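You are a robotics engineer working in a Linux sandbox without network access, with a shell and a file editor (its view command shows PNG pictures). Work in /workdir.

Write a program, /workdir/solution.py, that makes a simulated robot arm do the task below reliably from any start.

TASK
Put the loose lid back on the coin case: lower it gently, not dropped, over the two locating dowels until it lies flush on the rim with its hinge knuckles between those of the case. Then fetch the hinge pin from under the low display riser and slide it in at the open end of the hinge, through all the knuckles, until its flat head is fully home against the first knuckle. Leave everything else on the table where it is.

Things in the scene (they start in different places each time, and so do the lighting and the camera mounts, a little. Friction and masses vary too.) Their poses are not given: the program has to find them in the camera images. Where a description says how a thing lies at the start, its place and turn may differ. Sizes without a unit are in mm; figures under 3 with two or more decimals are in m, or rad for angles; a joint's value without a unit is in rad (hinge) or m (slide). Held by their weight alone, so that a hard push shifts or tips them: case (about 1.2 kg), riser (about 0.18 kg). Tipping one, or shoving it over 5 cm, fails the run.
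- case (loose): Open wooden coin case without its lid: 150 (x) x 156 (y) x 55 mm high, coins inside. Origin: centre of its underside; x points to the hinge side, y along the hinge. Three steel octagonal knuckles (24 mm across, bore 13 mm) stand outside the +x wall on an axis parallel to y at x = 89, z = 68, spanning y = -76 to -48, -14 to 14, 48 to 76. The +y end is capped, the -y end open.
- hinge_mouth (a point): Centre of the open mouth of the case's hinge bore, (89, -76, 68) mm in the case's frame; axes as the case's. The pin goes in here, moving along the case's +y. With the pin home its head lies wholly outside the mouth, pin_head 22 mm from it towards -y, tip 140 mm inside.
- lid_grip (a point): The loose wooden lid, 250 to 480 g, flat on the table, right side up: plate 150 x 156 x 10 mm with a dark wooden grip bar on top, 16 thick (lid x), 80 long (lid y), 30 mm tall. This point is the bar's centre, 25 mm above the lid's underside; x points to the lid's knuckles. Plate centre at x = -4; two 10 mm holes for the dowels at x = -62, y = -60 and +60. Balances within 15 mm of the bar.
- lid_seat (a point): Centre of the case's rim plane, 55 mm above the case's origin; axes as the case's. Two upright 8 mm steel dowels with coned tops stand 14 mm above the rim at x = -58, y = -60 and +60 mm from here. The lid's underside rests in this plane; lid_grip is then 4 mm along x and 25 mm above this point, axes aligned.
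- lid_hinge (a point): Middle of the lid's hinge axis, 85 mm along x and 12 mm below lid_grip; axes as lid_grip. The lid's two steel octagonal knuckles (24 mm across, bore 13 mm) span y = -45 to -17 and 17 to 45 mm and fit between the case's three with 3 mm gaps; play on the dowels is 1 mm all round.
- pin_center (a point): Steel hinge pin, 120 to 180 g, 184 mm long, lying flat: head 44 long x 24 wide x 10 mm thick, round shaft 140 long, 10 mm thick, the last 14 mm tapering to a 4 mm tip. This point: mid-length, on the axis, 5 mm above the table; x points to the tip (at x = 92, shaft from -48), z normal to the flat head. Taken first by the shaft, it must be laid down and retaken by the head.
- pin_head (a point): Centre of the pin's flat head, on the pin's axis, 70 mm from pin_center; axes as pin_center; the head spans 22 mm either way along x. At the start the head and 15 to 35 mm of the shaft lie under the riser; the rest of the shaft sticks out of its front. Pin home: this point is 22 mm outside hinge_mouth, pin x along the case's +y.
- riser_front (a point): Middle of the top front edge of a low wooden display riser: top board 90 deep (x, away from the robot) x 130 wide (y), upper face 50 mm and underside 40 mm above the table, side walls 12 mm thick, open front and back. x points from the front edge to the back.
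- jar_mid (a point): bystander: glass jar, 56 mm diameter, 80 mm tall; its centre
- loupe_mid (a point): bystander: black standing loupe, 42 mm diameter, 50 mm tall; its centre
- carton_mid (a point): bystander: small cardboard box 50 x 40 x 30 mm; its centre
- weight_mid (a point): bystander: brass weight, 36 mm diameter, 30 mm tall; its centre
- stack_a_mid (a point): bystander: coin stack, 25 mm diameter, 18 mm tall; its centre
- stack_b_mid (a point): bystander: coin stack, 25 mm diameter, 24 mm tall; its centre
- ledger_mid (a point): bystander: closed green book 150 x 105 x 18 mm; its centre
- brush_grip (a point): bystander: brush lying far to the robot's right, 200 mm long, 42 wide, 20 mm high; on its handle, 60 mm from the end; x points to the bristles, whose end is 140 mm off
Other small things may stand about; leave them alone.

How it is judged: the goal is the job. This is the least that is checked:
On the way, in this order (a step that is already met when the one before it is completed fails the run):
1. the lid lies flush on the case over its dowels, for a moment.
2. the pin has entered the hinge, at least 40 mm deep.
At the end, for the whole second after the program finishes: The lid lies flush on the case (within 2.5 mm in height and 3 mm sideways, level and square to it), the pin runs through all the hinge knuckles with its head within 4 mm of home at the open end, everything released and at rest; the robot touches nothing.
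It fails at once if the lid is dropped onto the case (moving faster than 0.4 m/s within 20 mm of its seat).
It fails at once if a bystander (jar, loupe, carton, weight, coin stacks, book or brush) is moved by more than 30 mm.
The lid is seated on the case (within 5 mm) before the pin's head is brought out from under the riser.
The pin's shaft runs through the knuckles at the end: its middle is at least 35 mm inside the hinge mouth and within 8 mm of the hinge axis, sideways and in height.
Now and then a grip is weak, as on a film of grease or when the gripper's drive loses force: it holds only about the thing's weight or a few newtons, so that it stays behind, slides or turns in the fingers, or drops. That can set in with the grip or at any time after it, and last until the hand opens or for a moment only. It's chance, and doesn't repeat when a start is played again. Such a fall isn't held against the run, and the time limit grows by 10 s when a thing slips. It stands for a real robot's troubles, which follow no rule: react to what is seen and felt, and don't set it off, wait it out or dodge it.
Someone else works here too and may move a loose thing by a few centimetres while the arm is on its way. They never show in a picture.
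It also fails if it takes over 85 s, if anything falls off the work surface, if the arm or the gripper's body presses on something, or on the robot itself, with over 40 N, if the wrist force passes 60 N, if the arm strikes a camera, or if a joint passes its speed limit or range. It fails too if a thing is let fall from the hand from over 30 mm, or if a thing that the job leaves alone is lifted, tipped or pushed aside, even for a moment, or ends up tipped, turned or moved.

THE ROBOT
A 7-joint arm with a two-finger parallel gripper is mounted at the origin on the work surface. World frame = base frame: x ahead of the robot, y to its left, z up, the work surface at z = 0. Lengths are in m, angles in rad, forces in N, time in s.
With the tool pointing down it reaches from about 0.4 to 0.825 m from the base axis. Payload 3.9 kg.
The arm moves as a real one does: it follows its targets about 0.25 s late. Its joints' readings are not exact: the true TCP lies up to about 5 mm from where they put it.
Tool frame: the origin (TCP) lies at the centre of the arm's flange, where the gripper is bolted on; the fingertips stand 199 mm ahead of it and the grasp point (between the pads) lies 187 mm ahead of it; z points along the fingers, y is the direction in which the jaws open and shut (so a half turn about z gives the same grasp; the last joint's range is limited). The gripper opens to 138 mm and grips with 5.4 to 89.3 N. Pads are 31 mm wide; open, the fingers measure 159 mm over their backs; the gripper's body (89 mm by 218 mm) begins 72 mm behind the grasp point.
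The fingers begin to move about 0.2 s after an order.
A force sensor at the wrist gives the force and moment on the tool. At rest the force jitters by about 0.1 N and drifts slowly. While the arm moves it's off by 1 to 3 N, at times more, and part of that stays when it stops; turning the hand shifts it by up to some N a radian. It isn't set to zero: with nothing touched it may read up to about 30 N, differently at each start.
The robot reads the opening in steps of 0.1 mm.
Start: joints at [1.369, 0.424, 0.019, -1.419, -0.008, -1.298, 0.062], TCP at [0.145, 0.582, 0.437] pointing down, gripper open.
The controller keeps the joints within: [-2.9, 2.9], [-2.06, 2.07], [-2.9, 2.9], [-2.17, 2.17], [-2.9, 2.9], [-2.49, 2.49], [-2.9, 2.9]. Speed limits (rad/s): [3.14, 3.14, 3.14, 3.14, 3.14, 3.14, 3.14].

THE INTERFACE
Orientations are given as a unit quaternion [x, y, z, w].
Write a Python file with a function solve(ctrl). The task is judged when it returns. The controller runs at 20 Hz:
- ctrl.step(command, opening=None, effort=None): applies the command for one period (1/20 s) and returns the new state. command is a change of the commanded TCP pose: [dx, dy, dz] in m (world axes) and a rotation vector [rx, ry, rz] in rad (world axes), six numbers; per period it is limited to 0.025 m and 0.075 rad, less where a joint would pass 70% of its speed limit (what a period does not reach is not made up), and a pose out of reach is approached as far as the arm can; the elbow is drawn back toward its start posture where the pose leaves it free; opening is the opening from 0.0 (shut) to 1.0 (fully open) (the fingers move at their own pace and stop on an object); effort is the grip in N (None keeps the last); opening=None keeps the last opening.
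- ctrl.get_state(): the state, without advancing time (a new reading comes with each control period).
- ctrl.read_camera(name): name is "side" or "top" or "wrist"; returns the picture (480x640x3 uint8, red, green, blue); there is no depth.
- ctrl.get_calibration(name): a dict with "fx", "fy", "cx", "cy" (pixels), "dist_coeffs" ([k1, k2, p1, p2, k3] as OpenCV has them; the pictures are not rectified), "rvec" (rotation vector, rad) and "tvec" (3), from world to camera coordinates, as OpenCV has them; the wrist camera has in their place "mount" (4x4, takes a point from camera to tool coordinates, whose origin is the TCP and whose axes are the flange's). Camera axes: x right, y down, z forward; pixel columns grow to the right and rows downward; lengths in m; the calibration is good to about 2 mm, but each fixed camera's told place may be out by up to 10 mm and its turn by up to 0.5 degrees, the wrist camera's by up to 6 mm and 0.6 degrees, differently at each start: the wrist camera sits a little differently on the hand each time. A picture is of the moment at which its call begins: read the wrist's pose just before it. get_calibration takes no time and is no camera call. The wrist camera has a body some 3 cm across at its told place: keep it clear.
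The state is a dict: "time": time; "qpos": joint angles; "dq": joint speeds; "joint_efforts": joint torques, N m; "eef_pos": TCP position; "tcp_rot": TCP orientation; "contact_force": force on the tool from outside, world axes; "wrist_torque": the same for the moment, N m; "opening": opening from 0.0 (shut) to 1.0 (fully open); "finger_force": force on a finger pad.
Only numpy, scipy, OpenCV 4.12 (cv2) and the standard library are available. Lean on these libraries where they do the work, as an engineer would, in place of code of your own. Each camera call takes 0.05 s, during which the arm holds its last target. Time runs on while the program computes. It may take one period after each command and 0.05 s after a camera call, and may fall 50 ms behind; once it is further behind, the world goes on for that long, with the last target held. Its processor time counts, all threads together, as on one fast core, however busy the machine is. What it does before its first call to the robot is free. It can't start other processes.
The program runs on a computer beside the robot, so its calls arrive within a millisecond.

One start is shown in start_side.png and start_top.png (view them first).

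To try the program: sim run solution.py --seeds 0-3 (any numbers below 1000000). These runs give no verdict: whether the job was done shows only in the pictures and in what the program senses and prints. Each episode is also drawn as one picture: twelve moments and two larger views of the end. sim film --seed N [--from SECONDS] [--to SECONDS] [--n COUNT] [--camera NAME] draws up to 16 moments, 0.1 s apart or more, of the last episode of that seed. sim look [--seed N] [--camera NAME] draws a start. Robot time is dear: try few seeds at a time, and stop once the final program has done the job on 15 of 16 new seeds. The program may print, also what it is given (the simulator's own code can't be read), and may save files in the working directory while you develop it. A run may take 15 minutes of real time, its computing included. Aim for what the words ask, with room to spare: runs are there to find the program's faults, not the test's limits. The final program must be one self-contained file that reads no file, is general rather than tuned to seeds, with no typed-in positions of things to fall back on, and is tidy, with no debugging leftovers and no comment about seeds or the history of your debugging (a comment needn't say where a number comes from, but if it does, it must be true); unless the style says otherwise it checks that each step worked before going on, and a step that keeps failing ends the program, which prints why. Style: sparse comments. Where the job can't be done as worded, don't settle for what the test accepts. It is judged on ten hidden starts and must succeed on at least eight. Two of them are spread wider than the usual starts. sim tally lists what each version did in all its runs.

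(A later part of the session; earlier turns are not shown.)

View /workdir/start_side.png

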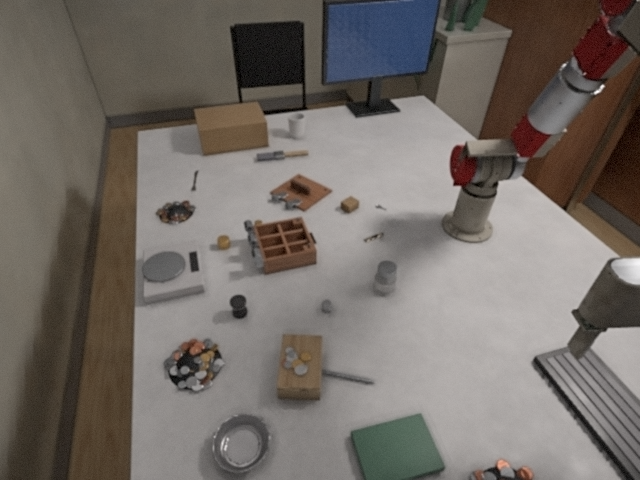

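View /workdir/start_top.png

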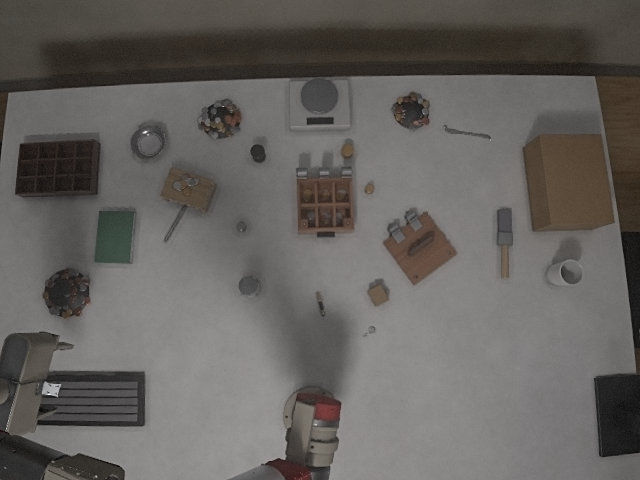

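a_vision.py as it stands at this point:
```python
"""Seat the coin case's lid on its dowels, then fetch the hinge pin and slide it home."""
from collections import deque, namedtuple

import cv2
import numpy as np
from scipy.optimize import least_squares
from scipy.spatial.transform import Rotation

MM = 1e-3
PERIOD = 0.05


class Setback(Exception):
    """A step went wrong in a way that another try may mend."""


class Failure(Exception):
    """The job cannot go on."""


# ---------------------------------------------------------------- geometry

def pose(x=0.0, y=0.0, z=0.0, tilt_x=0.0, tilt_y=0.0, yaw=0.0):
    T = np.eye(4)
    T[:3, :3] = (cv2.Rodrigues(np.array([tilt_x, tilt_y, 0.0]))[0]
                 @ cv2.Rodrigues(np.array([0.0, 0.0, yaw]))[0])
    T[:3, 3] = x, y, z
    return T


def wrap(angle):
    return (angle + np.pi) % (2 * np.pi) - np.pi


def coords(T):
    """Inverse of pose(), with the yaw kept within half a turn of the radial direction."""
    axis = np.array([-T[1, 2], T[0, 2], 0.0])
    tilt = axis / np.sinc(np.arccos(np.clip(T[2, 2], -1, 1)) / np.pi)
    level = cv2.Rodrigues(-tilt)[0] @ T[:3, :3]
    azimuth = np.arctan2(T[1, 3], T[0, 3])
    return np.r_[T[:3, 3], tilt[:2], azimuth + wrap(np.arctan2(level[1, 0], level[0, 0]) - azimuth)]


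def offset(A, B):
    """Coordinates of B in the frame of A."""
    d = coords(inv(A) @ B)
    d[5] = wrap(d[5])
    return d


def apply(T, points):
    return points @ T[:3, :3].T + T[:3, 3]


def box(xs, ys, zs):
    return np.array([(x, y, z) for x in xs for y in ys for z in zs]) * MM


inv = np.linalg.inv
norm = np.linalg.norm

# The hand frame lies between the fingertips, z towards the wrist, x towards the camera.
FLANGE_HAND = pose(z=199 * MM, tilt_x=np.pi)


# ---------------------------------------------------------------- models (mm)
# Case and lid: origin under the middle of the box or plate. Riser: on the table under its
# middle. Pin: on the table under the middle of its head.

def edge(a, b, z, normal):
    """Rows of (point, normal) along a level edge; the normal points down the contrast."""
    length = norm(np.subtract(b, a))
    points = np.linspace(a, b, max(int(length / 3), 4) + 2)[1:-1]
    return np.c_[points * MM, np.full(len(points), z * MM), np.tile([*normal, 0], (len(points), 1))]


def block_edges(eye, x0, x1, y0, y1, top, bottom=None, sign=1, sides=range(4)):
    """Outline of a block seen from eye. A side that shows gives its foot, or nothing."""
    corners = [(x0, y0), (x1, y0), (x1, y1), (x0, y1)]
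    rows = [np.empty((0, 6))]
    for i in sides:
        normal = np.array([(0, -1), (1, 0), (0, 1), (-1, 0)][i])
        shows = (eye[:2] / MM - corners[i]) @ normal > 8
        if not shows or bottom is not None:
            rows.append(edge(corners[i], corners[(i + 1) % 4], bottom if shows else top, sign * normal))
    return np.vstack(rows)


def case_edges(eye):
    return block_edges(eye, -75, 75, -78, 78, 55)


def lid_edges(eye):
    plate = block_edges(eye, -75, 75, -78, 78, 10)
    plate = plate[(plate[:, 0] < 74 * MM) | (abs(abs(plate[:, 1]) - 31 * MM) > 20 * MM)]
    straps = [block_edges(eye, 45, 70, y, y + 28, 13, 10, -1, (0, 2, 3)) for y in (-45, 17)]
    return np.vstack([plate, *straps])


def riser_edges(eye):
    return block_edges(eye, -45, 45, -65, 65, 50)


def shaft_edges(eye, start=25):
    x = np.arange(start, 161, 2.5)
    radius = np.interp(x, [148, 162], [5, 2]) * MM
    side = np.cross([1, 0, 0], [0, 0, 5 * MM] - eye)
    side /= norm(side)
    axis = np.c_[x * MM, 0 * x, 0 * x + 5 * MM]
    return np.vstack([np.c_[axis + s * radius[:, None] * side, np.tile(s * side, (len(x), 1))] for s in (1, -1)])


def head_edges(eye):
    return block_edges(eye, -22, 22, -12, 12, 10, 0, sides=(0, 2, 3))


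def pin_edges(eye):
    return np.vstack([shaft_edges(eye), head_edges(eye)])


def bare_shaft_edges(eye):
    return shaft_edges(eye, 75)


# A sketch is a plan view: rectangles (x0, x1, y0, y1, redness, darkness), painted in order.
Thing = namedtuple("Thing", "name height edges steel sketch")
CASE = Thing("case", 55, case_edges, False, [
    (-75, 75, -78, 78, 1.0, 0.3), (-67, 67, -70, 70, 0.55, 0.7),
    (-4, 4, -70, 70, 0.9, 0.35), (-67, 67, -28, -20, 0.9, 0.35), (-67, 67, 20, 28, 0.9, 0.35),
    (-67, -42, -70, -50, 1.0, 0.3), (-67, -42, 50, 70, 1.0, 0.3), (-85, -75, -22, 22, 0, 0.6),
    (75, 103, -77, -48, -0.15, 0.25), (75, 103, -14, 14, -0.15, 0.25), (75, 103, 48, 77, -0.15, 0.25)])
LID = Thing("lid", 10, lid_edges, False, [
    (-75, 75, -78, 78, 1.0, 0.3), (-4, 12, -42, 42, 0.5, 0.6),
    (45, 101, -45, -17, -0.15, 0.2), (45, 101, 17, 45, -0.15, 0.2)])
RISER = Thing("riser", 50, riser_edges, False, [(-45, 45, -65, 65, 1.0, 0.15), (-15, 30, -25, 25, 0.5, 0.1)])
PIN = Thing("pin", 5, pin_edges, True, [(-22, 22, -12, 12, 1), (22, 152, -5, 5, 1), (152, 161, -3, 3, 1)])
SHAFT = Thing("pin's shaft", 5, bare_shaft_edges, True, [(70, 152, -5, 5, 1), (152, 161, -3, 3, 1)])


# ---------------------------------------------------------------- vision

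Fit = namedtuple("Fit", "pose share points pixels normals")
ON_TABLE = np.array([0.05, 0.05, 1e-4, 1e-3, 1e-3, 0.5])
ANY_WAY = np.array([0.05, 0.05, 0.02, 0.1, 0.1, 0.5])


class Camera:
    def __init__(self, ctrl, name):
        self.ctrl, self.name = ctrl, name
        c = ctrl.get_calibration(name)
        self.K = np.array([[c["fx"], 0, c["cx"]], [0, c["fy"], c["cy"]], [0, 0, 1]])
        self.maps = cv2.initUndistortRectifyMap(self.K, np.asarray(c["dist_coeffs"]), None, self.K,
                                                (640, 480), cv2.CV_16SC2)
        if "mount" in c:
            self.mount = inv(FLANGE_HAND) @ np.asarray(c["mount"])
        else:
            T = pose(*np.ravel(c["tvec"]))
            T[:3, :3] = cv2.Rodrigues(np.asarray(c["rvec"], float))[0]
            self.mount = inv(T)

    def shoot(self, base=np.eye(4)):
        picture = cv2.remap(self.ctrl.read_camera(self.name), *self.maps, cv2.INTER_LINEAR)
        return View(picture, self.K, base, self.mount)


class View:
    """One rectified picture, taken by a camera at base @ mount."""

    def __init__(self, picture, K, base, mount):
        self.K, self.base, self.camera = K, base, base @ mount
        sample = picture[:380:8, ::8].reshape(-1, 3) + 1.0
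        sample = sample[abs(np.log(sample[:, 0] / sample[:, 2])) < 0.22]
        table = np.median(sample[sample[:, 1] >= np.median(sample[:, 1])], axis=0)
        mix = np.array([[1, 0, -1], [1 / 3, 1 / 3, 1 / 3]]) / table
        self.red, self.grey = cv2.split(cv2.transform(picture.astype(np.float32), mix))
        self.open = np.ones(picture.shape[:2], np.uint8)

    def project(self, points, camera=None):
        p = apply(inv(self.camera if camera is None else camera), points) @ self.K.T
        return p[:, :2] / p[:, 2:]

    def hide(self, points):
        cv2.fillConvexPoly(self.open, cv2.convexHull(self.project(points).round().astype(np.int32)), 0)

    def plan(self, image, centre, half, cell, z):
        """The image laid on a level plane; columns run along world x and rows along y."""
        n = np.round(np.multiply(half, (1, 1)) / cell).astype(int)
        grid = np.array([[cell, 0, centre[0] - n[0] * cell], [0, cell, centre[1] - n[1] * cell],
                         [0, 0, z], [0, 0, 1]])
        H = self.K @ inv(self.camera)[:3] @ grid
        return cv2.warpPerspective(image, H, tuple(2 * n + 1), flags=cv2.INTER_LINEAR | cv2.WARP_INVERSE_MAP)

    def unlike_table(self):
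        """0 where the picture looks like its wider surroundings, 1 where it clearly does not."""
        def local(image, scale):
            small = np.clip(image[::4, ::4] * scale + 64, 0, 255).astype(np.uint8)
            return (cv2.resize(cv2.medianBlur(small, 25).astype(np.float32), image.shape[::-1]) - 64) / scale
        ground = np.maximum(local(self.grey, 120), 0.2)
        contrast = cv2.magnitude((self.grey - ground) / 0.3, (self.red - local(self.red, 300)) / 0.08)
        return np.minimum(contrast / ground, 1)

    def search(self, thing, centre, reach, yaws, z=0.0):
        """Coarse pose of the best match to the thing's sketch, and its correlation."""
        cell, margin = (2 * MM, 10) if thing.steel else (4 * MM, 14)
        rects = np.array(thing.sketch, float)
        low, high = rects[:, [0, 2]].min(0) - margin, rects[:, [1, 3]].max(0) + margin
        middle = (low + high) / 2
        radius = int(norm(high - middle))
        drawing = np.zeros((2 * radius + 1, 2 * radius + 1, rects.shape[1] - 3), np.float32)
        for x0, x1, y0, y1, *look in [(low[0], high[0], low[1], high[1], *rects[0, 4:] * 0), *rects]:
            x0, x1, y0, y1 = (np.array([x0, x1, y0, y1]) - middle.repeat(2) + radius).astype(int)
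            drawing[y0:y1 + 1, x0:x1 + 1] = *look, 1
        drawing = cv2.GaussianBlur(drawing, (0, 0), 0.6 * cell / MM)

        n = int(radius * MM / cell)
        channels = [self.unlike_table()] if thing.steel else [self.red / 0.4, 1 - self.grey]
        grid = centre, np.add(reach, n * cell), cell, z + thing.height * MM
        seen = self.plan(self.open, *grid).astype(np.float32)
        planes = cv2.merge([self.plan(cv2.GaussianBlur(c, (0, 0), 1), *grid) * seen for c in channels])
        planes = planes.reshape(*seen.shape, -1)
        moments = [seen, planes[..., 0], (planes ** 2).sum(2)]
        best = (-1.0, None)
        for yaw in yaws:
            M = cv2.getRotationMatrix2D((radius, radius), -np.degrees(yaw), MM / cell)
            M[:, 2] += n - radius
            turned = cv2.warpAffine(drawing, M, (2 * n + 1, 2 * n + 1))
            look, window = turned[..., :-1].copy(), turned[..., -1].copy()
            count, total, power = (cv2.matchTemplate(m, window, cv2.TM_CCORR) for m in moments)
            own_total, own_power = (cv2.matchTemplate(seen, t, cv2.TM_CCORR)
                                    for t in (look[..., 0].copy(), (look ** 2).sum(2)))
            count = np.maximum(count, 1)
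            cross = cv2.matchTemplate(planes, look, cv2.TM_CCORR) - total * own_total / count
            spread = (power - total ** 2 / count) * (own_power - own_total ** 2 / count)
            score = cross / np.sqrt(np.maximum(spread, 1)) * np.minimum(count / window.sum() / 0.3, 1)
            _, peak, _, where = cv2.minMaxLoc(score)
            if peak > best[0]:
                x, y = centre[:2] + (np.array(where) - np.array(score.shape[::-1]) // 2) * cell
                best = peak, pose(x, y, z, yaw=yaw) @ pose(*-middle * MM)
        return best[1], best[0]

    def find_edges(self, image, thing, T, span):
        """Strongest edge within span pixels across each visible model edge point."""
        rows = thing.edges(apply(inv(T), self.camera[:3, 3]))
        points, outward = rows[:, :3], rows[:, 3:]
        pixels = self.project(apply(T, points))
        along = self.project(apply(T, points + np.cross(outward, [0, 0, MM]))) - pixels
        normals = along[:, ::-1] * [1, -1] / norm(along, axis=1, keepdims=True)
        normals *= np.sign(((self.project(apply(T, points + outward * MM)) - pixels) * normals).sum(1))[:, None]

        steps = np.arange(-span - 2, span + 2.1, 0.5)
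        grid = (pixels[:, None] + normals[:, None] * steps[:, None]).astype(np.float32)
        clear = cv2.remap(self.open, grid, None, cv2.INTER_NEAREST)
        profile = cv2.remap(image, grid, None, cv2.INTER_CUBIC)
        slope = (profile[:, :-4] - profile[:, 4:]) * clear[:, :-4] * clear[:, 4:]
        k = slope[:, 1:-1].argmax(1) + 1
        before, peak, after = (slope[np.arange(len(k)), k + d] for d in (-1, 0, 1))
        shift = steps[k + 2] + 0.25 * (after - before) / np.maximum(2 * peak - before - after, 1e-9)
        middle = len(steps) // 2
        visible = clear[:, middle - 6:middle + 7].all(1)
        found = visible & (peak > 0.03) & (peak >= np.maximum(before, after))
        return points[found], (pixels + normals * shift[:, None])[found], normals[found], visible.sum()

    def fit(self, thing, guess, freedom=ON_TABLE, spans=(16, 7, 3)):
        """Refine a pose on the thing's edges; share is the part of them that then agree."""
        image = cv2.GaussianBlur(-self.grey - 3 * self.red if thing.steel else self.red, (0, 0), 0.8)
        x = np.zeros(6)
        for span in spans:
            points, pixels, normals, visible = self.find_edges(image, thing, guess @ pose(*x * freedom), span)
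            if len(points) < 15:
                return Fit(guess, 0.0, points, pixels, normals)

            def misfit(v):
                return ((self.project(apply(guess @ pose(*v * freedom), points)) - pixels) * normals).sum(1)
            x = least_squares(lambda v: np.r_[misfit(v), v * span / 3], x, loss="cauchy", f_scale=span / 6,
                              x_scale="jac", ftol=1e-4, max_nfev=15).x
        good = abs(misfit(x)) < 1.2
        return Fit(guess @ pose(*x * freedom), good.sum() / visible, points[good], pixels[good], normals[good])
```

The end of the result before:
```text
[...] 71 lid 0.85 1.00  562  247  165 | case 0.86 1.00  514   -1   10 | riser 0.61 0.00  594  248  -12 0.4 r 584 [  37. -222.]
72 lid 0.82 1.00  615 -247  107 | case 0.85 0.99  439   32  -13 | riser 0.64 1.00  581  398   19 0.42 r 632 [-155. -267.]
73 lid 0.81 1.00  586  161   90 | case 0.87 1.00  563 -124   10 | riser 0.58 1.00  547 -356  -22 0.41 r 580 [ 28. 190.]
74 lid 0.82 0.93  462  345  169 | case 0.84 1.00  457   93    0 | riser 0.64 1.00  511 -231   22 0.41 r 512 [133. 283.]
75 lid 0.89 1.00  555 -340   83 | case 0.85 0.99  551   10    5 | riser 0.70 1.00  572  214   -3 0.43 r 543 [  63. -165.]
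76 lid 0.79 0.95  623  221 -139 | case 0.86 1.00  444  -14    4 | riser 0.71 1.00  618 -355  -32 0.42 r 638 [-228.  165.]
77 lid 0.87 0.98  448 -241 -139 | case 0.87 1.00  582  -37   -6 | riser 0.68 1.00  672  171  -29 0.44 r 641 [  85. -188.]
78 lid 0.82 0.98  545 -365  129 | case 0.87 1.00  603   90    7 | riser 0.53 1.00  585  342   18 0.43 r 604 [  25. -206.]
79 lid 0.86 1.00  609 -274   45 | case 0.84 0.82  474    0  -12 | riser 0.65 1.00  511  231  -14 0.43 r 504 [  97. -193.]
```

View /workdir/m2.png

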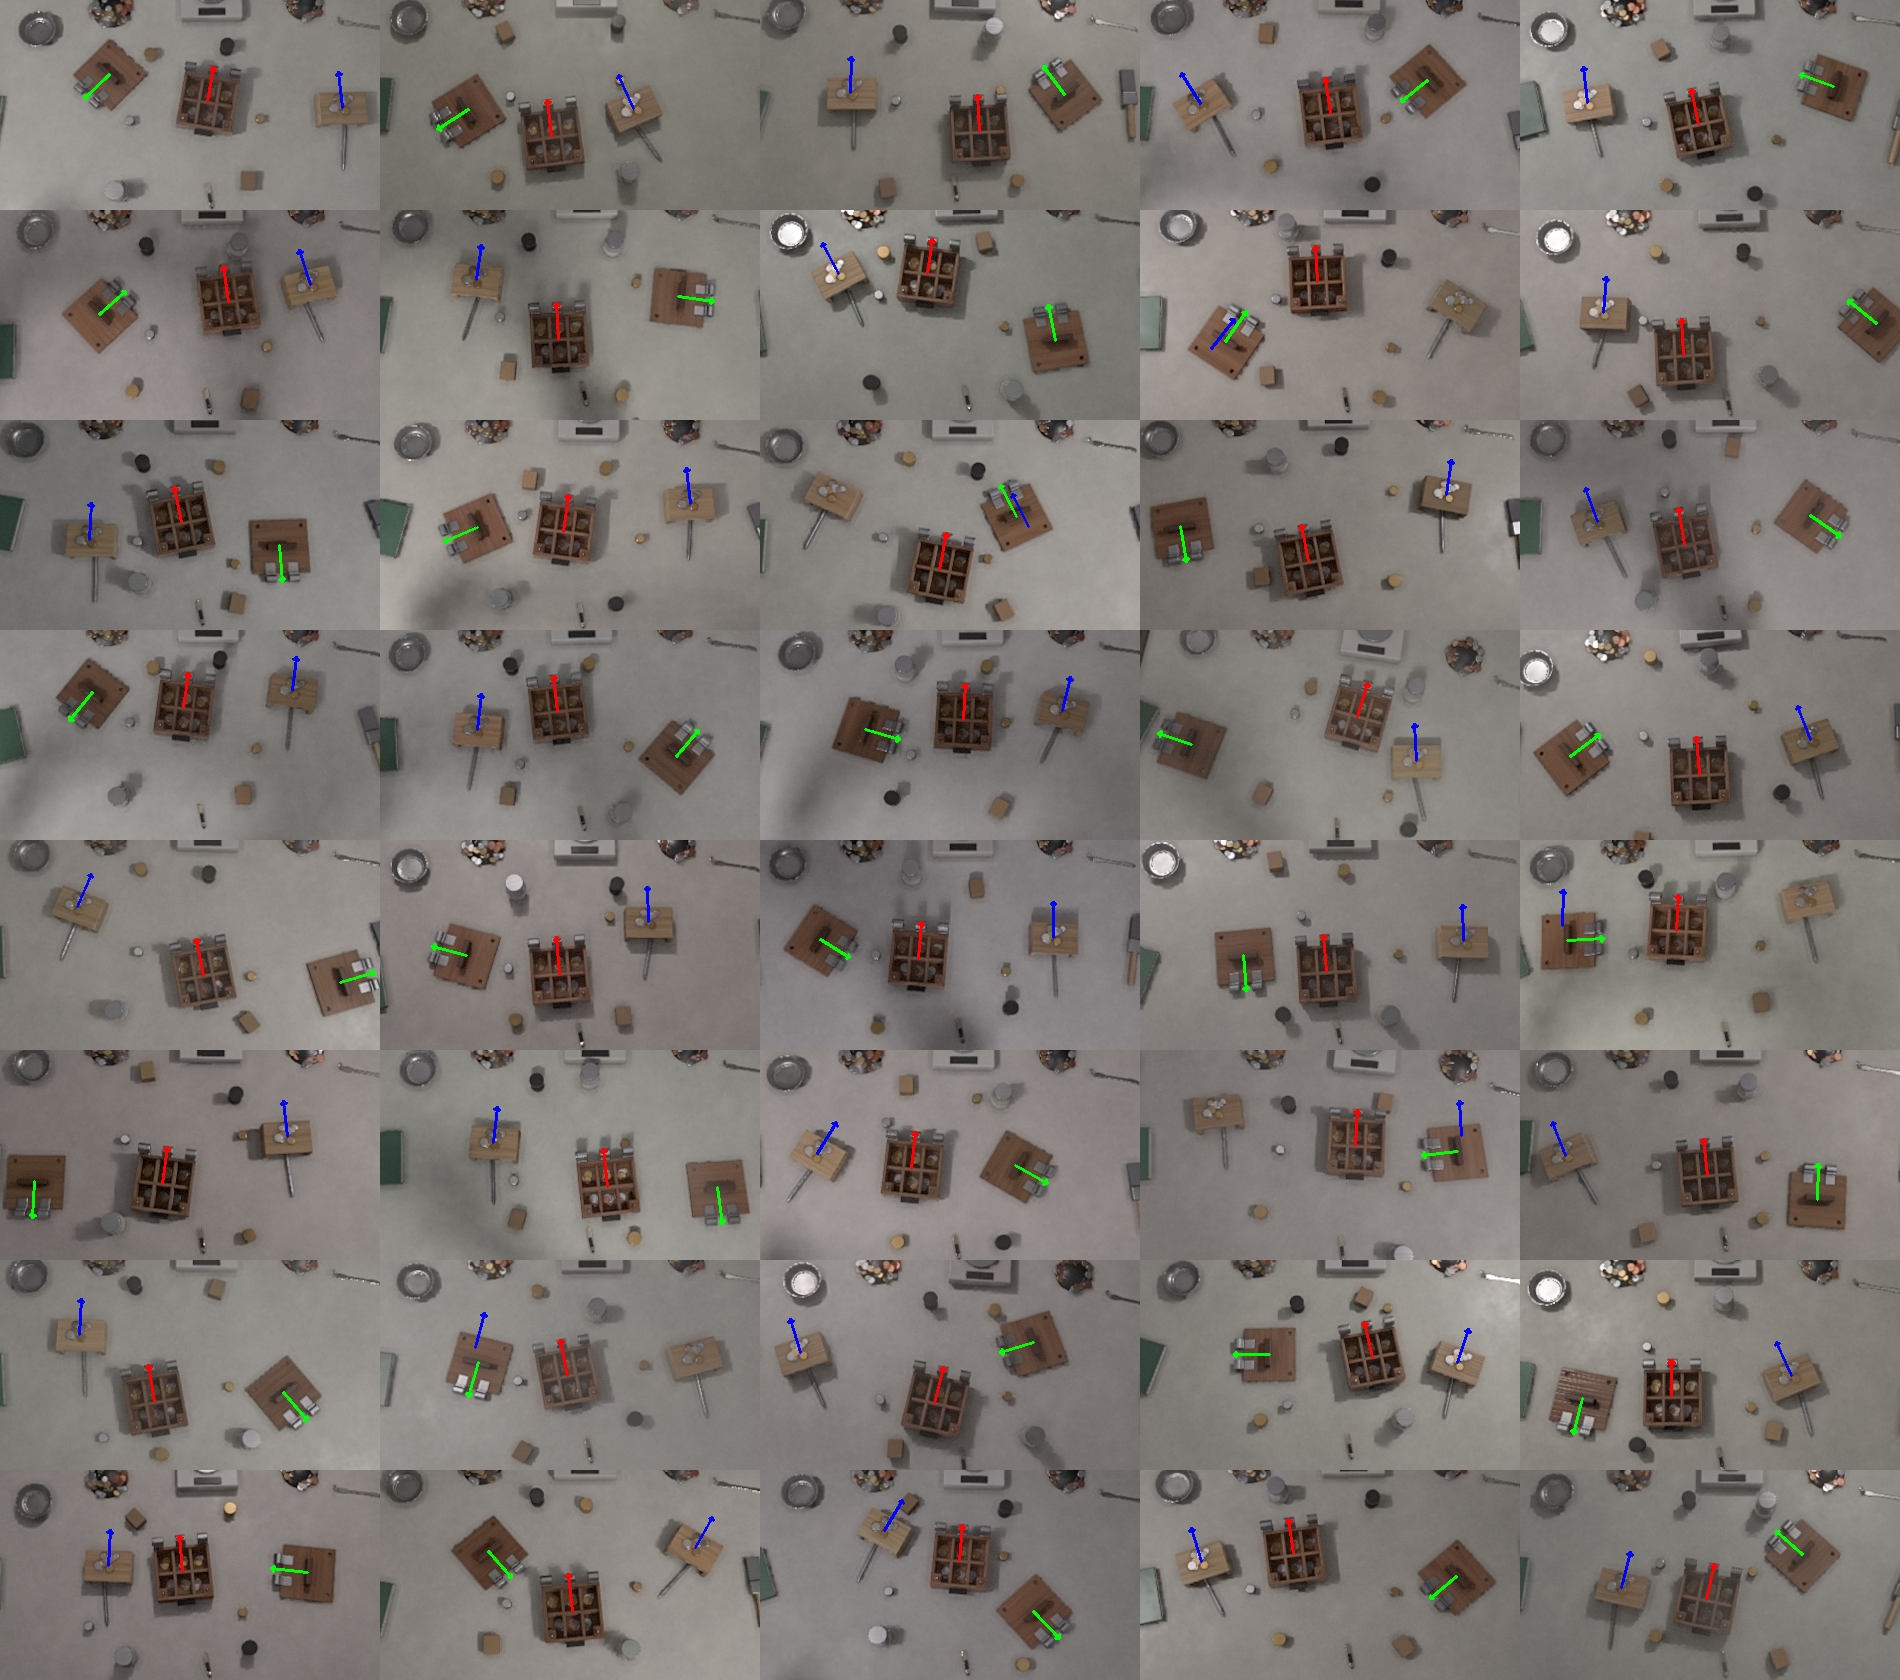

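```bash
cd /workdir; python3 - <<'E'
s=open('a_vision.py').read()
s=s.replace('''    def hide(self, points):
        cv2.fillConvexPoly(self.open, cv2.convexHull(self.project(points).round().astype(np.int32)), 0)
''','''    def outline(self, points):
        return cv2.convexHull(self.project(points).round().astype(np.int32))

    def hide(self, points):
        cv2.fillConvexPoly(self.open, self.outline(points), 0)

    def erase(self, points):
        cv2.fillConvexPoly(self.red, self.outline(points), 0)
        cv2.fillConvexPoly(self.grey, self.outline(points), 1)
''')
s=s.replace('''    def search(self''','''    def clutter(self):
        """1 on coloured things and sharp edges, less on shadows, 0 on bare table."""
        grey = cv2.GaussianBlur(self.grey, (0, 0), 1) + 0.05
        slope = cv2.magnitude(*(cv2.Sobel(np.log(grey), -1, d, 1 - d, scale=1 / 8) for d in (0, 1)))
        level = np.maximum(slope / 0.09, abs(self.red) / grey / 0.12)
        return np.clip(1.3 * level - 0.3, 0, 1) ** 2

    def search(self''')
open('a_vision.py','w').write(s)
E
cat > b_arm.py <<'E'


# ---------------------------------------------------------------- arm

FAST, BRISK, TURN_RATE = 0.40, 0.15, 1.3
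FULL_OPENING = 138 * MM
FIRM, LIGHT = 70.0, 5.4
MAX_HEADING = 2.65  # of the hand from the radial direction; the last joint ends soon after


def heading_margin(T):
    return MAX_HEADING - abs(coords(T)[5] - np.arctan2(T[1, 3], T[0, 3]))


class Arm:
    """Cartesian control of the hand frame, with lag compensation and a slow trim on the readings."""

    DELAY, BLEND = 3, 0.34

    def __init__(self, ctrl):
        self.ctrl = ctrl
        self.state = ctrl.get_state()
        self.sent = self.hand @ inv(FLANGE_HAND)
        self.goal = coords(self.hand)
        self.expected = self.goal.copy()
        self.pipeline = deque([self.goal] * self.DELAY)
        self.trim = np.zeros(6)
        self.forces = deque([self.state["contact_force"]], maxlen=3)
        self.jaws = {}
        self.held = None

    @property
    def hand(self):
        T = pose(*self.state["eef_pos"])
        T[:3, :3] = Rotation.from_quat(self.state["tcp_rot"]).as_matrix()
        return T @ FLANGE_HAND

    @property
    def gap(self):
        return self.state["opening"] * FULL_OPENING

    @property
    def force(self):
        return np.mean(self.forces, axis=0)

    def step(self, goal, trim=True):
        order = goal + (goal - self.goal) * (1 - self.BLEND) / self.BLEND
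        calm = norm(self.expected - goal) < 0.02
        self.goal = goal
        flange = pose(*order + self.trim) @ inv(FLANGE_HAND)
        shift = flange[:3, 3] - self.sent[:3, 3]
        turn = Rotation.from_matrix(flange[:3, :3] @ self.sent[:3, :3].T).as_rotvec()
        share = 1 / max(1, norm(shift) / 0.0248, norm(turn) / 0.0745)
        self.sent[:3, 3] += share * shift
        self.sent[:3, :3] = Rotation.from_rotvec(share * turn).as_matrix() @ self.sent[:3, :3]

        before = self.state["time"]
        self.state = self.ctrl.step(share * np.r_[shift, turn], **self.jaws)
        self.jaws = {}
        self.forces.append(self.state["contact_force"])

        sent = coords(self.sent @ FLANGE_HAND) - self.trim
        sent[5] = goal[5] + wrap(sent[5] - goal[5])
        missed = round((self.state["time"] - before) / PERIOD) - 1
        for target in [self.pipeline[-1]] * missed + [sent]:
            self.pipeline.append(target)
            self.expected += self.BLEND * (self.pipeline.popleft() - self.expected)
        if trim:
            error = self.expected - coords(self.hand)
            error[5] = wrap(error[5])
            self.trim += (0.12 if calm else 0.04) * np.clip(error, -0.01, 0.01)

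    def wait(self, steps, trim=True):
        for _ in range(steps):
            self.step(self.goal, trim)

    def halt(self, back=(0, 0, 0)):
        """Drop the motion still under way and stay where the hand is now."""
        self.goal = coords(self.hand) + np.r_[back, 0, 0, 0]
        self.wait(5, trim=False)

    def settle(self, tolerance=0.5 * MM):
        for _ in range(25):
            error = offset(pose(*self.goal), self.hand)
            if norm(error[:3]) < tolerance and norm(error[3:]) < 7 * tolerance:
                return
            self.wait(1)

    def move(self, *targets, speed=FAST, limit=18.0, rest=4):
        """Go through the targets with rounded corners; stop on a bump or a lost load."""
        path = [self.goal]
        for target in targets:
            end = coords(target)
            way = end - path[-1]
            steps = int(max(norm(way[:3]) / speed, norm(way[3:]) / TURN_RATE) / PERIOD) + 1
            path.extend(np.linspace(path[-1], end, steps + 1)[1:])
        n = 3 + round(6 * speed / FAST)
        window = np.hanning(n + 2)[1:-1]
        padded = np.pad(path, ((n - 2, n - 1 + rest), (0, 0)), mode="edge")
        unloaded = self.force
        for goal in np.lib.stride_tricks.sliding_window_view(padded, n, axis=0) @ (window / window.sum()):
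            self.step(goal)
            push = self.state["contact_force"] - unloaded
            if norm(push) > limit:
                self.halt(3 * MM * push / norm(push))
                raise Setback(f"the hand met {norm(push):.0f} N on its way")
            if self.held is not None and self.gap < self.held - 3 * MM:
                self.held = None
                self.halt()
                raise Setback("the load left the fingers")

    def touch_down(self, depth, speed, threshold=2.5):
        """Sink until something pushes back. Returns the hand's height there, or None."""
        unloaded = self.force
        for _ in range(int(depth / speed / PERIOD) + self.DELAY):
            self.step(self.goal - [0, 0, speed * PERIOD, 0, 0, 0])
            if self.state["contact_force"][2] - unloaded[2] > threshold:
                self.goal = np.r_[self.goal[:2], self.hand[2, 3], self.goal[3:]]
                return self.goal[2]
        return None

    def set_jaws(self, gap, effort=FIRM):
        self.jaws = {"opening": min(gap / FULL_OPENING, 1.0), "effort": effort}

    def grip(self, width):
        self.set_jaws(0)
        gaps = []
        while len(gaps) < 9 or (gaps[-3] - gaps[-1] > 0.15 * MM and len(gaps) < 30):
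            self.wait(1)
            gaps.append(self.gap)
        if abs(self.gap - width) > 2.5 * MM:
            raise Setback(f"the fingers closed to {self.gap / MM:.1f} mm instead of {width / MM:.0f}")
        self.held = self.gap

    def release(self, gap):
        self.held = None
        self.set_jaws(gap)
        self.wait(8, trim=False)
E
cat > c_job.py <<'E'


# ---------------------------------------------------------------- the job

TRAVEL = 0.125  # fingertips above the jar and the seated lid's bar
SEAT = pose(z=55 * MM)
PIN_HOME = pose(89 * MM, -98 * MM, 63 * MM, yaw=np.pi / 2)
QUARTER = np.pi / 2


def raised(T, height):
    return pose(z=height) @ T


def upright(T, z):
    return pose(T[0, 3], T[1, 3], z, yaw=coords(T)[5])


def shifted(A, B):
    """How far B lies from A, a turn counted at 80 mm from the middle."""
    d = offset(A, B)
    return norm(d[:3]) + 0.08 * norm(d[3:])


def log(*a):
    pass


class Job:
    def __init__(self, ctrl):
        self.arm = Arm(ctrl)
        self.top, self.wrist = Camera(ctrl, "top"), Camera(ctrl, "wrist")
        self.case = self.lid = self.riser = self.pin = None
        self.table = 0.0

    def run(self):
        self.survey()
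        self.attempt("calibrating the wrist camera", self.calibrate)
        self.attempt("seating the lid", self.seat_lid)
        self.attempt("fitting the pin", self.fit_pin)

    def attempt(self, what, action, tries=4):
        for _ in range(tries):
            try:
                return action()
            except Setback as setback:
                print(f"{self.arm.state['time']:.1f} s, {what}: {setback}")
        raise Failure(f"{what} went wrong {tries} times")

    # ------------------------------------------------------------ looking

    def look(self):
        arm = self.arm
        arm.state = arm.ctrl.get_state()
        view = self.wrist.shoot(arm.hand)
        view.open[378:] = 0
        half = arm.gap / 2 / MM
        for side in (-1, 1):
            view.hide(apply(view.base, box((-18, 19), (side * (half - 3), side * (half + 14)), (-3, 100))))
        return view

    def locate(self, view, thing, guess, freedom=LEVEL, reach=0.07, turn=0.6):
        """Fit the thing where it is expected, or else wherever it has gone nearby."""
        fit = view.fit(thing, guess, freedom)
        if fit.share < 0.85:
            yaws = coords(guess)[5] + np.arange(-turn, turn + 0.01, 0.15)
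            found, _ = view.search(thing, guess[:2, 3], reach, yaws, guess[2, 3])
            fit = max(fit, view.fit(thing, found, freedom), key=lambda f: f.share)
        log(thing.name, fit.share, coords(fit.pose))
        if fit.share < 0.6:
            raise Setback(f"the {thing.name} is not to be seen where expected")
        return fit

    def travel(self, target, **options):
        """Rise clear of everything, cross over and come down to the target."""
        here = pose(*self.arm.goal)
        clear = [raised(T, TRAVEL - T[2, 3]) for T in (here, target) if T[2, 3] < TRAVEL - 0.01]
        self.arm.move(*clear, target, **options)

    def over(self, T, heading, height):
        """Hand pose that puts the wrist camera above T, with T well inside its picture."""
        return pose(T[0, 3], T[1, 3], height, yaw=heading) @ pose(-40 * MM, -self.wrist.mount[1, 3])

    def survey(self):
        view = self.top.shoot()
        found = []
        for thing, turn in ((LID, 180), (CASE, 60), (RISER, 60)):
            T, _ = view.search(thing, np.array([0.58, 0]), (0.27, 0.58), np.radians(np.arange(-turn, turn + 1, 12)))
            fit = view.fit(thing, T, spans=(5, 3))
            log(thing.name, fit.share, coords(fit.pose))
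            if fit.share < 0.5:
                raise Failure(f"the top camera does not show the {thing.name}")
            view.erase(apply(fit.pose, box((-80, 80), (-82, 82), (0, thing.height))))
            found.append(fit.pose)
        self.lid, self.case, self.riser = found

    def calibrate(self):
        """Correct the wrist camera's mount from views of the case at several headings."""
        shots = []
        for turn, height in ((QUARTER, 0.21), (0.25, 0.15), (-1.1, 0.20)):
            self.travel(self.over(self.case, coords(self.case)[5] + turn, height))
            view = self.look()
            fit = self.locate(view, CASE, self.case)
            shots.append((view, fit))
            self.case = upright(fit.pose, 0)

        mount_doubt = np.array([3, 3, 3, 5, 5, 5]) * MM
        case_doubt = np.array([100, 100, 2.5, 4, 4, 500]) * MM

        def misfit(v):
            mount, case = self.wrist.mount @ pose(*v[:6] * mount_doubt), self.case @ pose(*v[6:] * case_doubt)
            return np.concatenate([((view.project(apply(case, fit.points), view.base @ mount) - fit.pixels)
                                    * fit.normals).sum(1) for view, fit in shots])
        v = least_squares(lambda v: np.r_[misfit(v), v], np.zeros(12), method="lm").x
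        log("calibration", misfit(v).std(), v[:6] * mount_doubt, v[6:] * case_doubt)
        if misfit(v).std() > 0.7 or abs(v).max() > 4:
            raise Setback("the views of the case disagree")
        self.wrist.mount = self.wrist.mount @ pose(*v[:6] * mount_doubt)
        self.case = self.case @ pose(*v[6:] * case_doubt)
        self.table = self.case[2, 3]

    # ------------------------------------------------------------ the lid

    def seat_lid(self):
        self.find_lid()
        if not self.lid_is_seated():
            held = self.take_lid()
            try:
                self.lower_lid(self.line_up_lid(held))
            except Setback:
                if self.arm.held is None:
                    self.lid = upright(self.arm.hand @ held, self.table)
                else:
                    self.put_back(upright(self.lid, self.table) @ inv(held), 45 * MM)
                raise
            self.find_lid()
            if not self.lid_is_seated():
                raise Setback("the lid does not lie flush")

    def lid_is_seated(self):
        d = offset(self.case @ SEAT, self.lid)
        return norm(d[:2]) < 0.06 and abs(d[2]) < 2 * MM and norm(d[3:5]) < 0.025 and abs(d[5]) < 0.5

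    def bar_grasp(self):
        """The hand's pose on the lid, whichever way round needs the least turning."""
        def turning(grasp):
            pick, place = self.lid @ grasp, self.case @ grasp
            yaws = [self.arm.goal[5], coords(pick)[5], coords(place)[5]]
            return abs(np.diff(yaws)).sum() + 100 * (heading_margin(pick) < 0.15)
        return min((pose(4 * MM, 0, 18 * MM, yaw=yaw) for yaw in (QUARTER, -QUARTER)), key=turning)

    def find_lid(self):
        self.arm.set_jaws(FULL_OPENING)
        heading = coords(self.lid @ self.bar_grasp())[5]
        self.travel(self.over(self.lid, heading, max(self.lid[2, 3] + 0.09, TRAVEL)))
        fit = self.look().fit(LID, self.lid, ANY_WAY)
        if fit.share < 0.85:
            self.travel(self.over(self.lid, heading, 0.24))
            view = self.look()
            for z in (0, 0.03, 0.06):
                found, _ = view.search(LID, self.lid[:2, 3], 0.14, np.radians(np.arange(0, 360, 12)), self.table + z)
                fit = max(fit, view.fit(LID, found, ANY_WAY, (16, 12, 7, 3)), key=lambda f: f.share)
                if fit.share > 0.85:
                    break
        log("lid", fit.share, coords(fit.pose), offset(self.case @ SEAT, fit.pose))
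        if fit.share < 0.55:
            raise Setback("the lid is not to be seen")
        self.lid = fit.pose

    def take_lid(self):
        """Grip the bar. Returns the lid's pose in the hand."""
        arm = self.arm
        grasp = self.bar_grasp()
        for _ in range(4):
            if norm(coords(self.lid)[3:5]) < 0.03:
                self.lid = upright(self.lid, self.lid[2, 3])
            above = self.lid @ pose(z=34 * MM) @ grasp
            arm.set_jaws(60 * MM)
            if abs(arm.goal[5] - coords(above)[5]) > 0.5 or norm(arm.goal[:2] - above[:2, 3]) > 0.07:
                self.travel(above)
            else:
                arm.move(above, speed=0.25)
            planned, self.lid = self.lid, self.locate(self.look(), LID, self.lid).pose
            if shifted(planned, self.lid) < 8 * MM:
                break
        else:
            raise Setback("the lid does not keep still")
        arm.set_jaws(36 * MM)
        arm.move(self.lid @ grasp, speed=0.09, limit=8, rest=2)
        arm.grip(16 * MM)
        return inv(arm.hand) @ self.lid

    def held_lid(self, view, held):
        fit = view.fit(LID, view.base @ held, ANY_WAY)
        d = offset(view.base @ held, fit.pose)
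        log("held lid", fit.share, d, coords(inv(view.base) @ fit.pose @ pose(4 * MM)))
        if fit.share < 0.55 or norm(d[:3]) > 6 * MM or norm(d[3:]) > 0.05:
            raise Setback("the lid has slipped in the fingers")
        return inv(view.base) @ fit.pose

    def line_up_lid(self, held):
        """Carry the lid to the case and measure both in one picture. Returns the hand's pose at the seat."""
        arm = self.arm
        carry = 0.135
        arm.move(upright(self.lid, self.table + carry) @ inv(held), speed=0.25, rest=2)
        held = self.held_lid(self.look(), held)
        for _ in range(4):
            arm.move(raised(self.case, carry) @ inv(held) @ pose(-55 * MM))
            view = self.look()
            held = self.held_lid(view, held)
            view.hide(apply(view.base @ held, box((-77, 77), (-80, 80), (0, 10))))
            for y in (-47, 15):
                view.hide(apply(view.base @ held, box((70, 104), (y, y + 32), (0, 27))))
            planned, self.case = self.case, self.locate(view, CASE, self.case, ON_TABLE).pose
            if shifted(planned, self.case) < 8 * MM:
                return self.case @ SEAT @ inv(held)
        raise Setback("the case does not keep still")

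    def lower_lid(self, seat):
        arm = self.arm
        arm.move(raised(seat, 50 * MM), raised(seat, 29 * MM), speed=BRISK)
        arm.settle()
        contact = arm.touch_down(24 * MM, 0.018, 3.5)
        if contact is None:
            contact = arm.touch_down(7 * MM, 0.007)
        log("contact", contact and contact - seat[2, 3])
        if contact is None or contact > seat[2, 3] + 2 * MM:
            arm.halt((0, 0, 2 * MM))
            raise Setback("the lid does not go down onto the rim")
        arm.release(50 * MM)
        self.lid = self.case @ SEAT
        arm.move(raised(seat, 30 * MM), speed=BRISK, rest=0)

    def put_back(self, place, gap):
        """Set a badly held load down on the table where it was taken."""
        arm = self.arm
        self.travel(raised(place, 0.10))
        arm.touch_down(0.10, 0.03)
        arm.set_jaws(0, LIGHT)
        arm.wait(6, trim=False)
        arm.touch_down(max(arm.goal[2] - place[2, 3] - 3 * MM, 0), 0.03, 8)
        arm.release(gap)

    # ------------------------------------------------------------ the pin

    def fit_pin(self):
        self.find_pin_at_riser()
        self.draw_pin()
        held = self.take_head()
        self.insert_pin(held)

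    def find_pin_at_riser(self):
        self.arm.set_jaws(FULL_OPENING)
        self.travel(upright(self.riser @ pose(-85 * MM), 0.21))
        view = self.look()
        self.riser = self.locate(view, RISER, self.riser).pose
        guess = upright(self.riser @ pose(2 * MM, yaw=np.pi), self.riser[2, 3])
        view.hide(apply(self.riser, box((-47, 47), (-67, 67), (0, 50))))
        T, score = view.search(SHAFT, (guess @ pose(0.115))[:2, 3], 0.07, coords(guess)[5] + np.arange(-0.5, 0.51, 0.05), guess[2, 3])
        fit = view.fit(SHAFT, T, spans=(5, 3))
        log("shaft", score, fit.share, coords(fit.pose), offset(self.riser, fit.pose))
        self.pin = fit.pose
        self.view = view

    def draw_pin(self):
        arm = self.arm
        along, waypoints = plan_draw(self.view, self.pin, self.riser, self.case)
        grasp = pose(along, yaw=np.pi)
        self.travel(raised(self.pin @ grasp, 0.10))
        self.pin = self.locate(self.look(), SHAFT, self.pin, ON_TABLE).pose
        self.reach_to_table(self.pin @ grasp, 26 * MM, 8 * MM)
        arm.grip(10 * MM)
        z = arm.goal[2]
        arm.move(upright(arm.hand, z + 2 * MM), *(upright(T @ grasp, z + 2 * MM) for T in waypoints), speed=BRISK, rest=1)
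        arm.move(upright(pose(*arm.goal), z), speed=0.02, rest=2)
        self.look()
        arm.release(26 * MM)
        self.pin = upright(waypoints[-1], self.pin[2, 3])

    def reach_to_table(self, T, gap, doubt):
        """Feel for the table with the fingertips astride T and stop just above it."""
        arm = self.arm
        arm.set_jaws(gap)
        arm.move(upright(T, 0.07), upright(T, self.table + doubt), speed=BRISK, limit=8)
        contact = arm.touch_down(2 * doubt, 0.009)
        log("table", contact, self.table, T[2, 3])
        if contact is None:
            raise Setback("the fingertips found no table")
        self.table = contact
        arm.goal[2] += 1.2 * MM

    def take_head(self):
        arm = self.arm
        grasp = pose(-4 * MM)
        arm.move(upright(pose(*arm.goal), 0.085), speed=0.25, rest=0)
        arm.set_jaws(FULL_OPENING)
        self.travel(upright(self.pin @ pose(45 * MM), TRAVEL))
        self.pin = self.locate(self.look(), PIN, self.pin, ON_TABLE).pose
        self.reach_to_table(self.pin @ grasp, 40 * MM, 3 * MM)
        arm.grip(24 * MM)
        self.look()
        lying = pose(offset(arm.hand, self.pin)[0])
        return inv(arm.hand) @ upright(arm.hand @ lying, self.table)

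    def insert_pin(self, held):
        arm = self.arm
        arm.move(upright(arm.hand, TRAVEL), speed=0.25)
        self.look()
        arm.move(upright(self.lid @ pose(45 * MM, -70 * MM, yaw=QUARTER), 0.15))
        view = self.look()
        view.hide(apply(view.base @ held, box((-24, 165), (-8, 8), (0, 10))))
        lid = self.locate(view, LID, self.lid).pose
        log("lid moved", offset(self.lid, lid))
        self.case = self.case @ SEAT @ inv(self.lid) @ lid @ inv(SEAT)
        self.lid = lid
        home = upright(self.case @ PIN_HOME, self.table + 63 * MM) @ inv(held)
        start = home @ pose(-152 * MM)
        arm.move(raised(start, 0.05), start, speed=0.3)
        arm.settle()
        view = self.look()
        fit = view.fit(PIN, view.base @ held, np.array([1e-4, .01, .01, 1e-3, .1, .1]), (5, 3))
        log("held pin", fit.share, offset(view.base @ held, fit.pose))
        unloaded = arm.force
        x = -152 * MM
        while x < 4 * MM:
            x += PERIOD * (0.02 if x < -125 * MM else 0.035 if x < -8 * MM else 0.007)
            arm.step(coords(home @ pose(x)))
            push = (arm.state["contact_force"] - unloaded) @ home[:3, :3]
            log("push", offset(home, arm.hand), push)
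            if push[0] < -4 or norm(push) > 15:
                break
        arm.halt()
        self.look()
        arm.release(36 * MM)
        arm.move(upright(arm.hand, 0.11), speed=0.25, rest=0)
        arm.set_jaws(FULL_OPENING)
        arm.move(upright(home @ pose(10 * MM, 30 * MM), 0.16))
        self.look()


def plan_draw(view, pin, riser, case):
    """Choose where to grip the shaft and a low path that frees the head and misses the clutter."""
    cell, half = 2 * MM, 0.3
    centre = (pin @ pose(0.1))[:2, 3]
    level = view.clutter()
    level[view.open == 0] = 0.15
    cv2.fillConvexPoly(level, view.outline(apply(pin, box((-25, 168), (-9, 9), (0, 10)))), 0)
    cv2.fillConvexPoly(level, view.outline(apply(riser, box((-52, 50), (-70, 70), (0, 50)))), 0)
    ground = view.plan(level + 1, centre, half, cell, pin[2, 3] + 5 * MM) - 1
    ground[ground < -0.01] = 0.15

    def cells(points):
        return np.clip(np.round((points[..., :2] - centre + half) / cell), 0, len(ground) - 1).astype(np.int32)

    def hazard(*blocks):
        image = ground.copy()
        for block in blocks:
            cv2.fillConvexPoly(image, cv2.convexHull(cells(apply(riser, block))), 3)
        return cv2.GaussianBlur(cv2.dilate(image, np.ones((5, 5))), (0, 0), 2.5)
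    low = hazard(box((-45, 45), (53, 65), (0,)), box((-45, 45), (-65, -53), (0,)))
    tall = hazard(box((-45, 45), (-65, 65), (0,)))

    def worst(image, poses, points):
        c = cells(np.einsum("...ij,pj->...pi", poses, np.c_[points, np.ones(len(points))]))
        return image[c[..., 1], c[..., 0]].max(-1)
    body = np.vstack([box((-22, 0, 22), (-12, 12), (0,)), box(range(32, 163, 13), (-5, 5), (0,))])
    fingers = box((-16, 0, 16), (-24, -12, 12, 24), (0,))
    head_fingers = box((-22, -4, 14, 26), (-31, -15, 15, 31), (0,))

    along = min(np.arange(45, 121, 5) * MM,
                key=lambda x: worst(tall, pin @ pose(x), fingers) + 4 * abs(x - 46 * MM))
    phase = np.linspace(0, 1, 11)[1:]
    plans = []
    for pull in np.arange(0, 131, 10) * MM:
        for side in np.arange(-30, 31, 15) * MM:
            for turn in np.arange(-1.05, 1.06, 0.15):
                end = pin @ pose(pull, side, yaw=turn)
                reach = min(norm((end @ pose(x))[:2, 3]) for x in (0, along))
                if worst(tall, end, head_fingers) > 1.2 or heading_margin(end) < 0.08 or reach < 0.425:
                    continue
                for power in (0.4, 1, 2.5):
                    path = np.array([pin @ pose(pull * s, side * s, yaw=turn * s ** power) for s in phase])
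                    cost = (worst(low, path, body).sum() + worst(tall, path @ pose(along), fingers).sum()
                            + 6 * worst(tall, end, head_fingers) + 2 * pull + 6 * abs(side) + 0.5 * abs(turn))
                    plans.append((cost, path, pull, side, turn, power))
    if not plans:
        raise Failure("there is no room to draw the pin out")
    best = min(plans, key=lambda plan: plan[0])
    log("draw", along, best[0], best[2:], len(plans))
    return along, best[1]


def solve(ctrl):
    try:
        Job(ctrl).run()
    except Failure as failure:
        print(f"Stopped: {failure}.")
E
python3 - <<'E'
s=open('/workdir/a_vision.py').read()
s=s.replace("ANY_WAY =","LEVEL = np.array([0.05, 0.05, 5e-3, 4e-3, 4e-3, 0.5])\nANY_WAY =")
open('/workdir/a_vision.py','w').write(s)
E
cat > z_dev.py <<'E'

import pickle, time, traceback, os
_solve = solve
class Rec:
    def __init__(s, c): s.c=c; s.steps=[]; s.pics=[]; s.cal={n:c.get_calibration(n) for n in ('top','side','wrist')}; s.logs=[]; s.t=0
    def get_state(s): return s.c.get_state()
    def get_calibration(s,n): return s.c.get_calibration(n)
    def step(s,cmd,**k):
        st=s.c.step(cmd,**k); s.steps.append((st,np.array(cmd),k)); s.t=st['time']; return st
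    def read_camera(s,n):
        st=s.c.get_state(); im=s.c.read_camera(n); s.pics.append((n,st,im)); return im
def _f(a):
    if isinstance(a,np.ndarray): return '['+' '.join('%.1f'%(v*1e3) for v in a)+']'
    if isinstance(a,float): return '%.4g'%a
    if isinstance(a,tuple): return ' '.join(map(_f,a))
    return str(a)
def solve(ctrl):
    global log
    r=Rec(ctrl)
    def log(*a):
        r.logs.append((r.t,len(r.pics)-1,a))
        if a[0]!='push': print('%.1f #%d'%(r.t,len(r.pics)-1),*map(_f,a))
    try: _solve(r)
    except Exception: print(traceback.format_exc())
    finally:
        name='d/run_%d.pkl'%(len(os.listdir('d')))
        while os.path.exists(name): name=name[:-4]+'x.pkl'
        name=name[:-4]+'_%d.pkl'%(r.cal['top']['fx']*1000%1000)
        print(name,'end',r.t)
        pickle.dump(dict(steps=r.steps,pics=r.pics,cal=r.cal,logs=r.logs),open(name,'wb'))
E
cat > mk.sh <<'E'
cat a_vision.py b_arm.py c_job.py > core.py; cat core.py z_dev.py > dev.py
E
cat > sheet.py <<'E'
import pickle,sys,cv2,numpy as np,glob
d=pickle.load(open(glob.glob(f'd/run_{sys.argv[1]}_*')[0],'rb'))
idx=[int(a) for a in sys.argv[2:]] or range(1,len(d['pics']))
im=[]
for i in idx:
    n,s,p=d['pics'][i];p=p[:400,:,::-1].copy();cv2.putText(p,'#%d %.1f'%(i,s['time']),(5,25),0,.8,(0,255,255),2);im.append(p)
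k=3 if len(im)<=12 else 4
while len(im)%k: im.append(im[0]*0)
cv2.imwrite('m.png',np.vstack([np.hstack(im[i:i+k]) for i in range(0,len(im),k)]))
E
sh mk.sh; cat > t3.py <<'E'
from core import *
import core,pickle,time
core.log=print
cv2.setNumThreads(1);np.set_printoptions(precision=4,suppress=True)
d=pickle.load(open('d/p1.pkl','rb'))
class C:
    def get_calibration(s,n): return d['cal'][n]
    def read_camera(s,n): return d['top'] if n=='top' else d['shots'][s.i][2]
    def get_state(s): return d['shots'][s.i][1]
c=C();c.i=0;j=Job(c);j.survey();j.travel=lambda *a,**k:None
t=time.time();j.find_pin_at_riser();print(time.time()-t)
t=time.time();a,p=plan_draw(j.view,j.pin,j.riser,j.case);print(time.time()-t)
cv2.imwrite('m.png',np.hstack([j.view.clutter(),j.view.unlike_table(),j.view.open*j.view.grey*.6])*255)
it=iter([2,3,4])
def tr(*a,**k): c.i=next(it)
j.travel=tr;t=time.time();j.calibrate();print(time.time()-t)
E
OMP_NUM_THREADS=1 python3 t3.py
```

View /workdir/m.png

```text
lid 1.0 [ 0.4989 -0.3783  0.     -0.      0.     -0.3236]
case 1.0 [ 0.5576 -0.0617  0.      0.     -0.     -0.2016]
riser 1.0 [ 0.6229  0.237   0.      0.      0.     -0.6712]
riser 1.0 [ 0.6091  0.2436  0.0004  0.0009 -0.0001 -0.651 ]
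shaft 0.8642409443855286 0.8428571428571429 [0.6131 0.2616 0.0004 0.     0.     2.6471] [-0.0077  0.0167 -0.     -0.0008 -0.0005 -2.9852]
0.08279705047607422
draw 0.075 1.2814011812210082 (np.float64(0.1), np.float64(0.0), np.float64(-0.9), 0.4) 921
0.26821208000183105
case 1.0 [ 0.5519 -0.0633  0.0024 -0.0012  0.0009 -0.1839]
case 1.0 [ 0.5482 -0.0586  0.0029  0.0084 -0.0016 -0.1849]
case 1.0 [ 0.553  -0.0535  0.002   0.011  -0.0038 -0.1839]
calibration 0.2923317809338947 [-0.0014 -0.0038  0.0004  0.0029  0.0031  0.0014] [ 0.0004 -0.0051  0.0008  0.0018 -0.0014 -0.0007]
0.06333374977111816
[ WARN:0@1.072] global loadsave.cpp:1063 imwrite_ Unsupported depth image for selected encoder is fallbacked to CV_8U.
```

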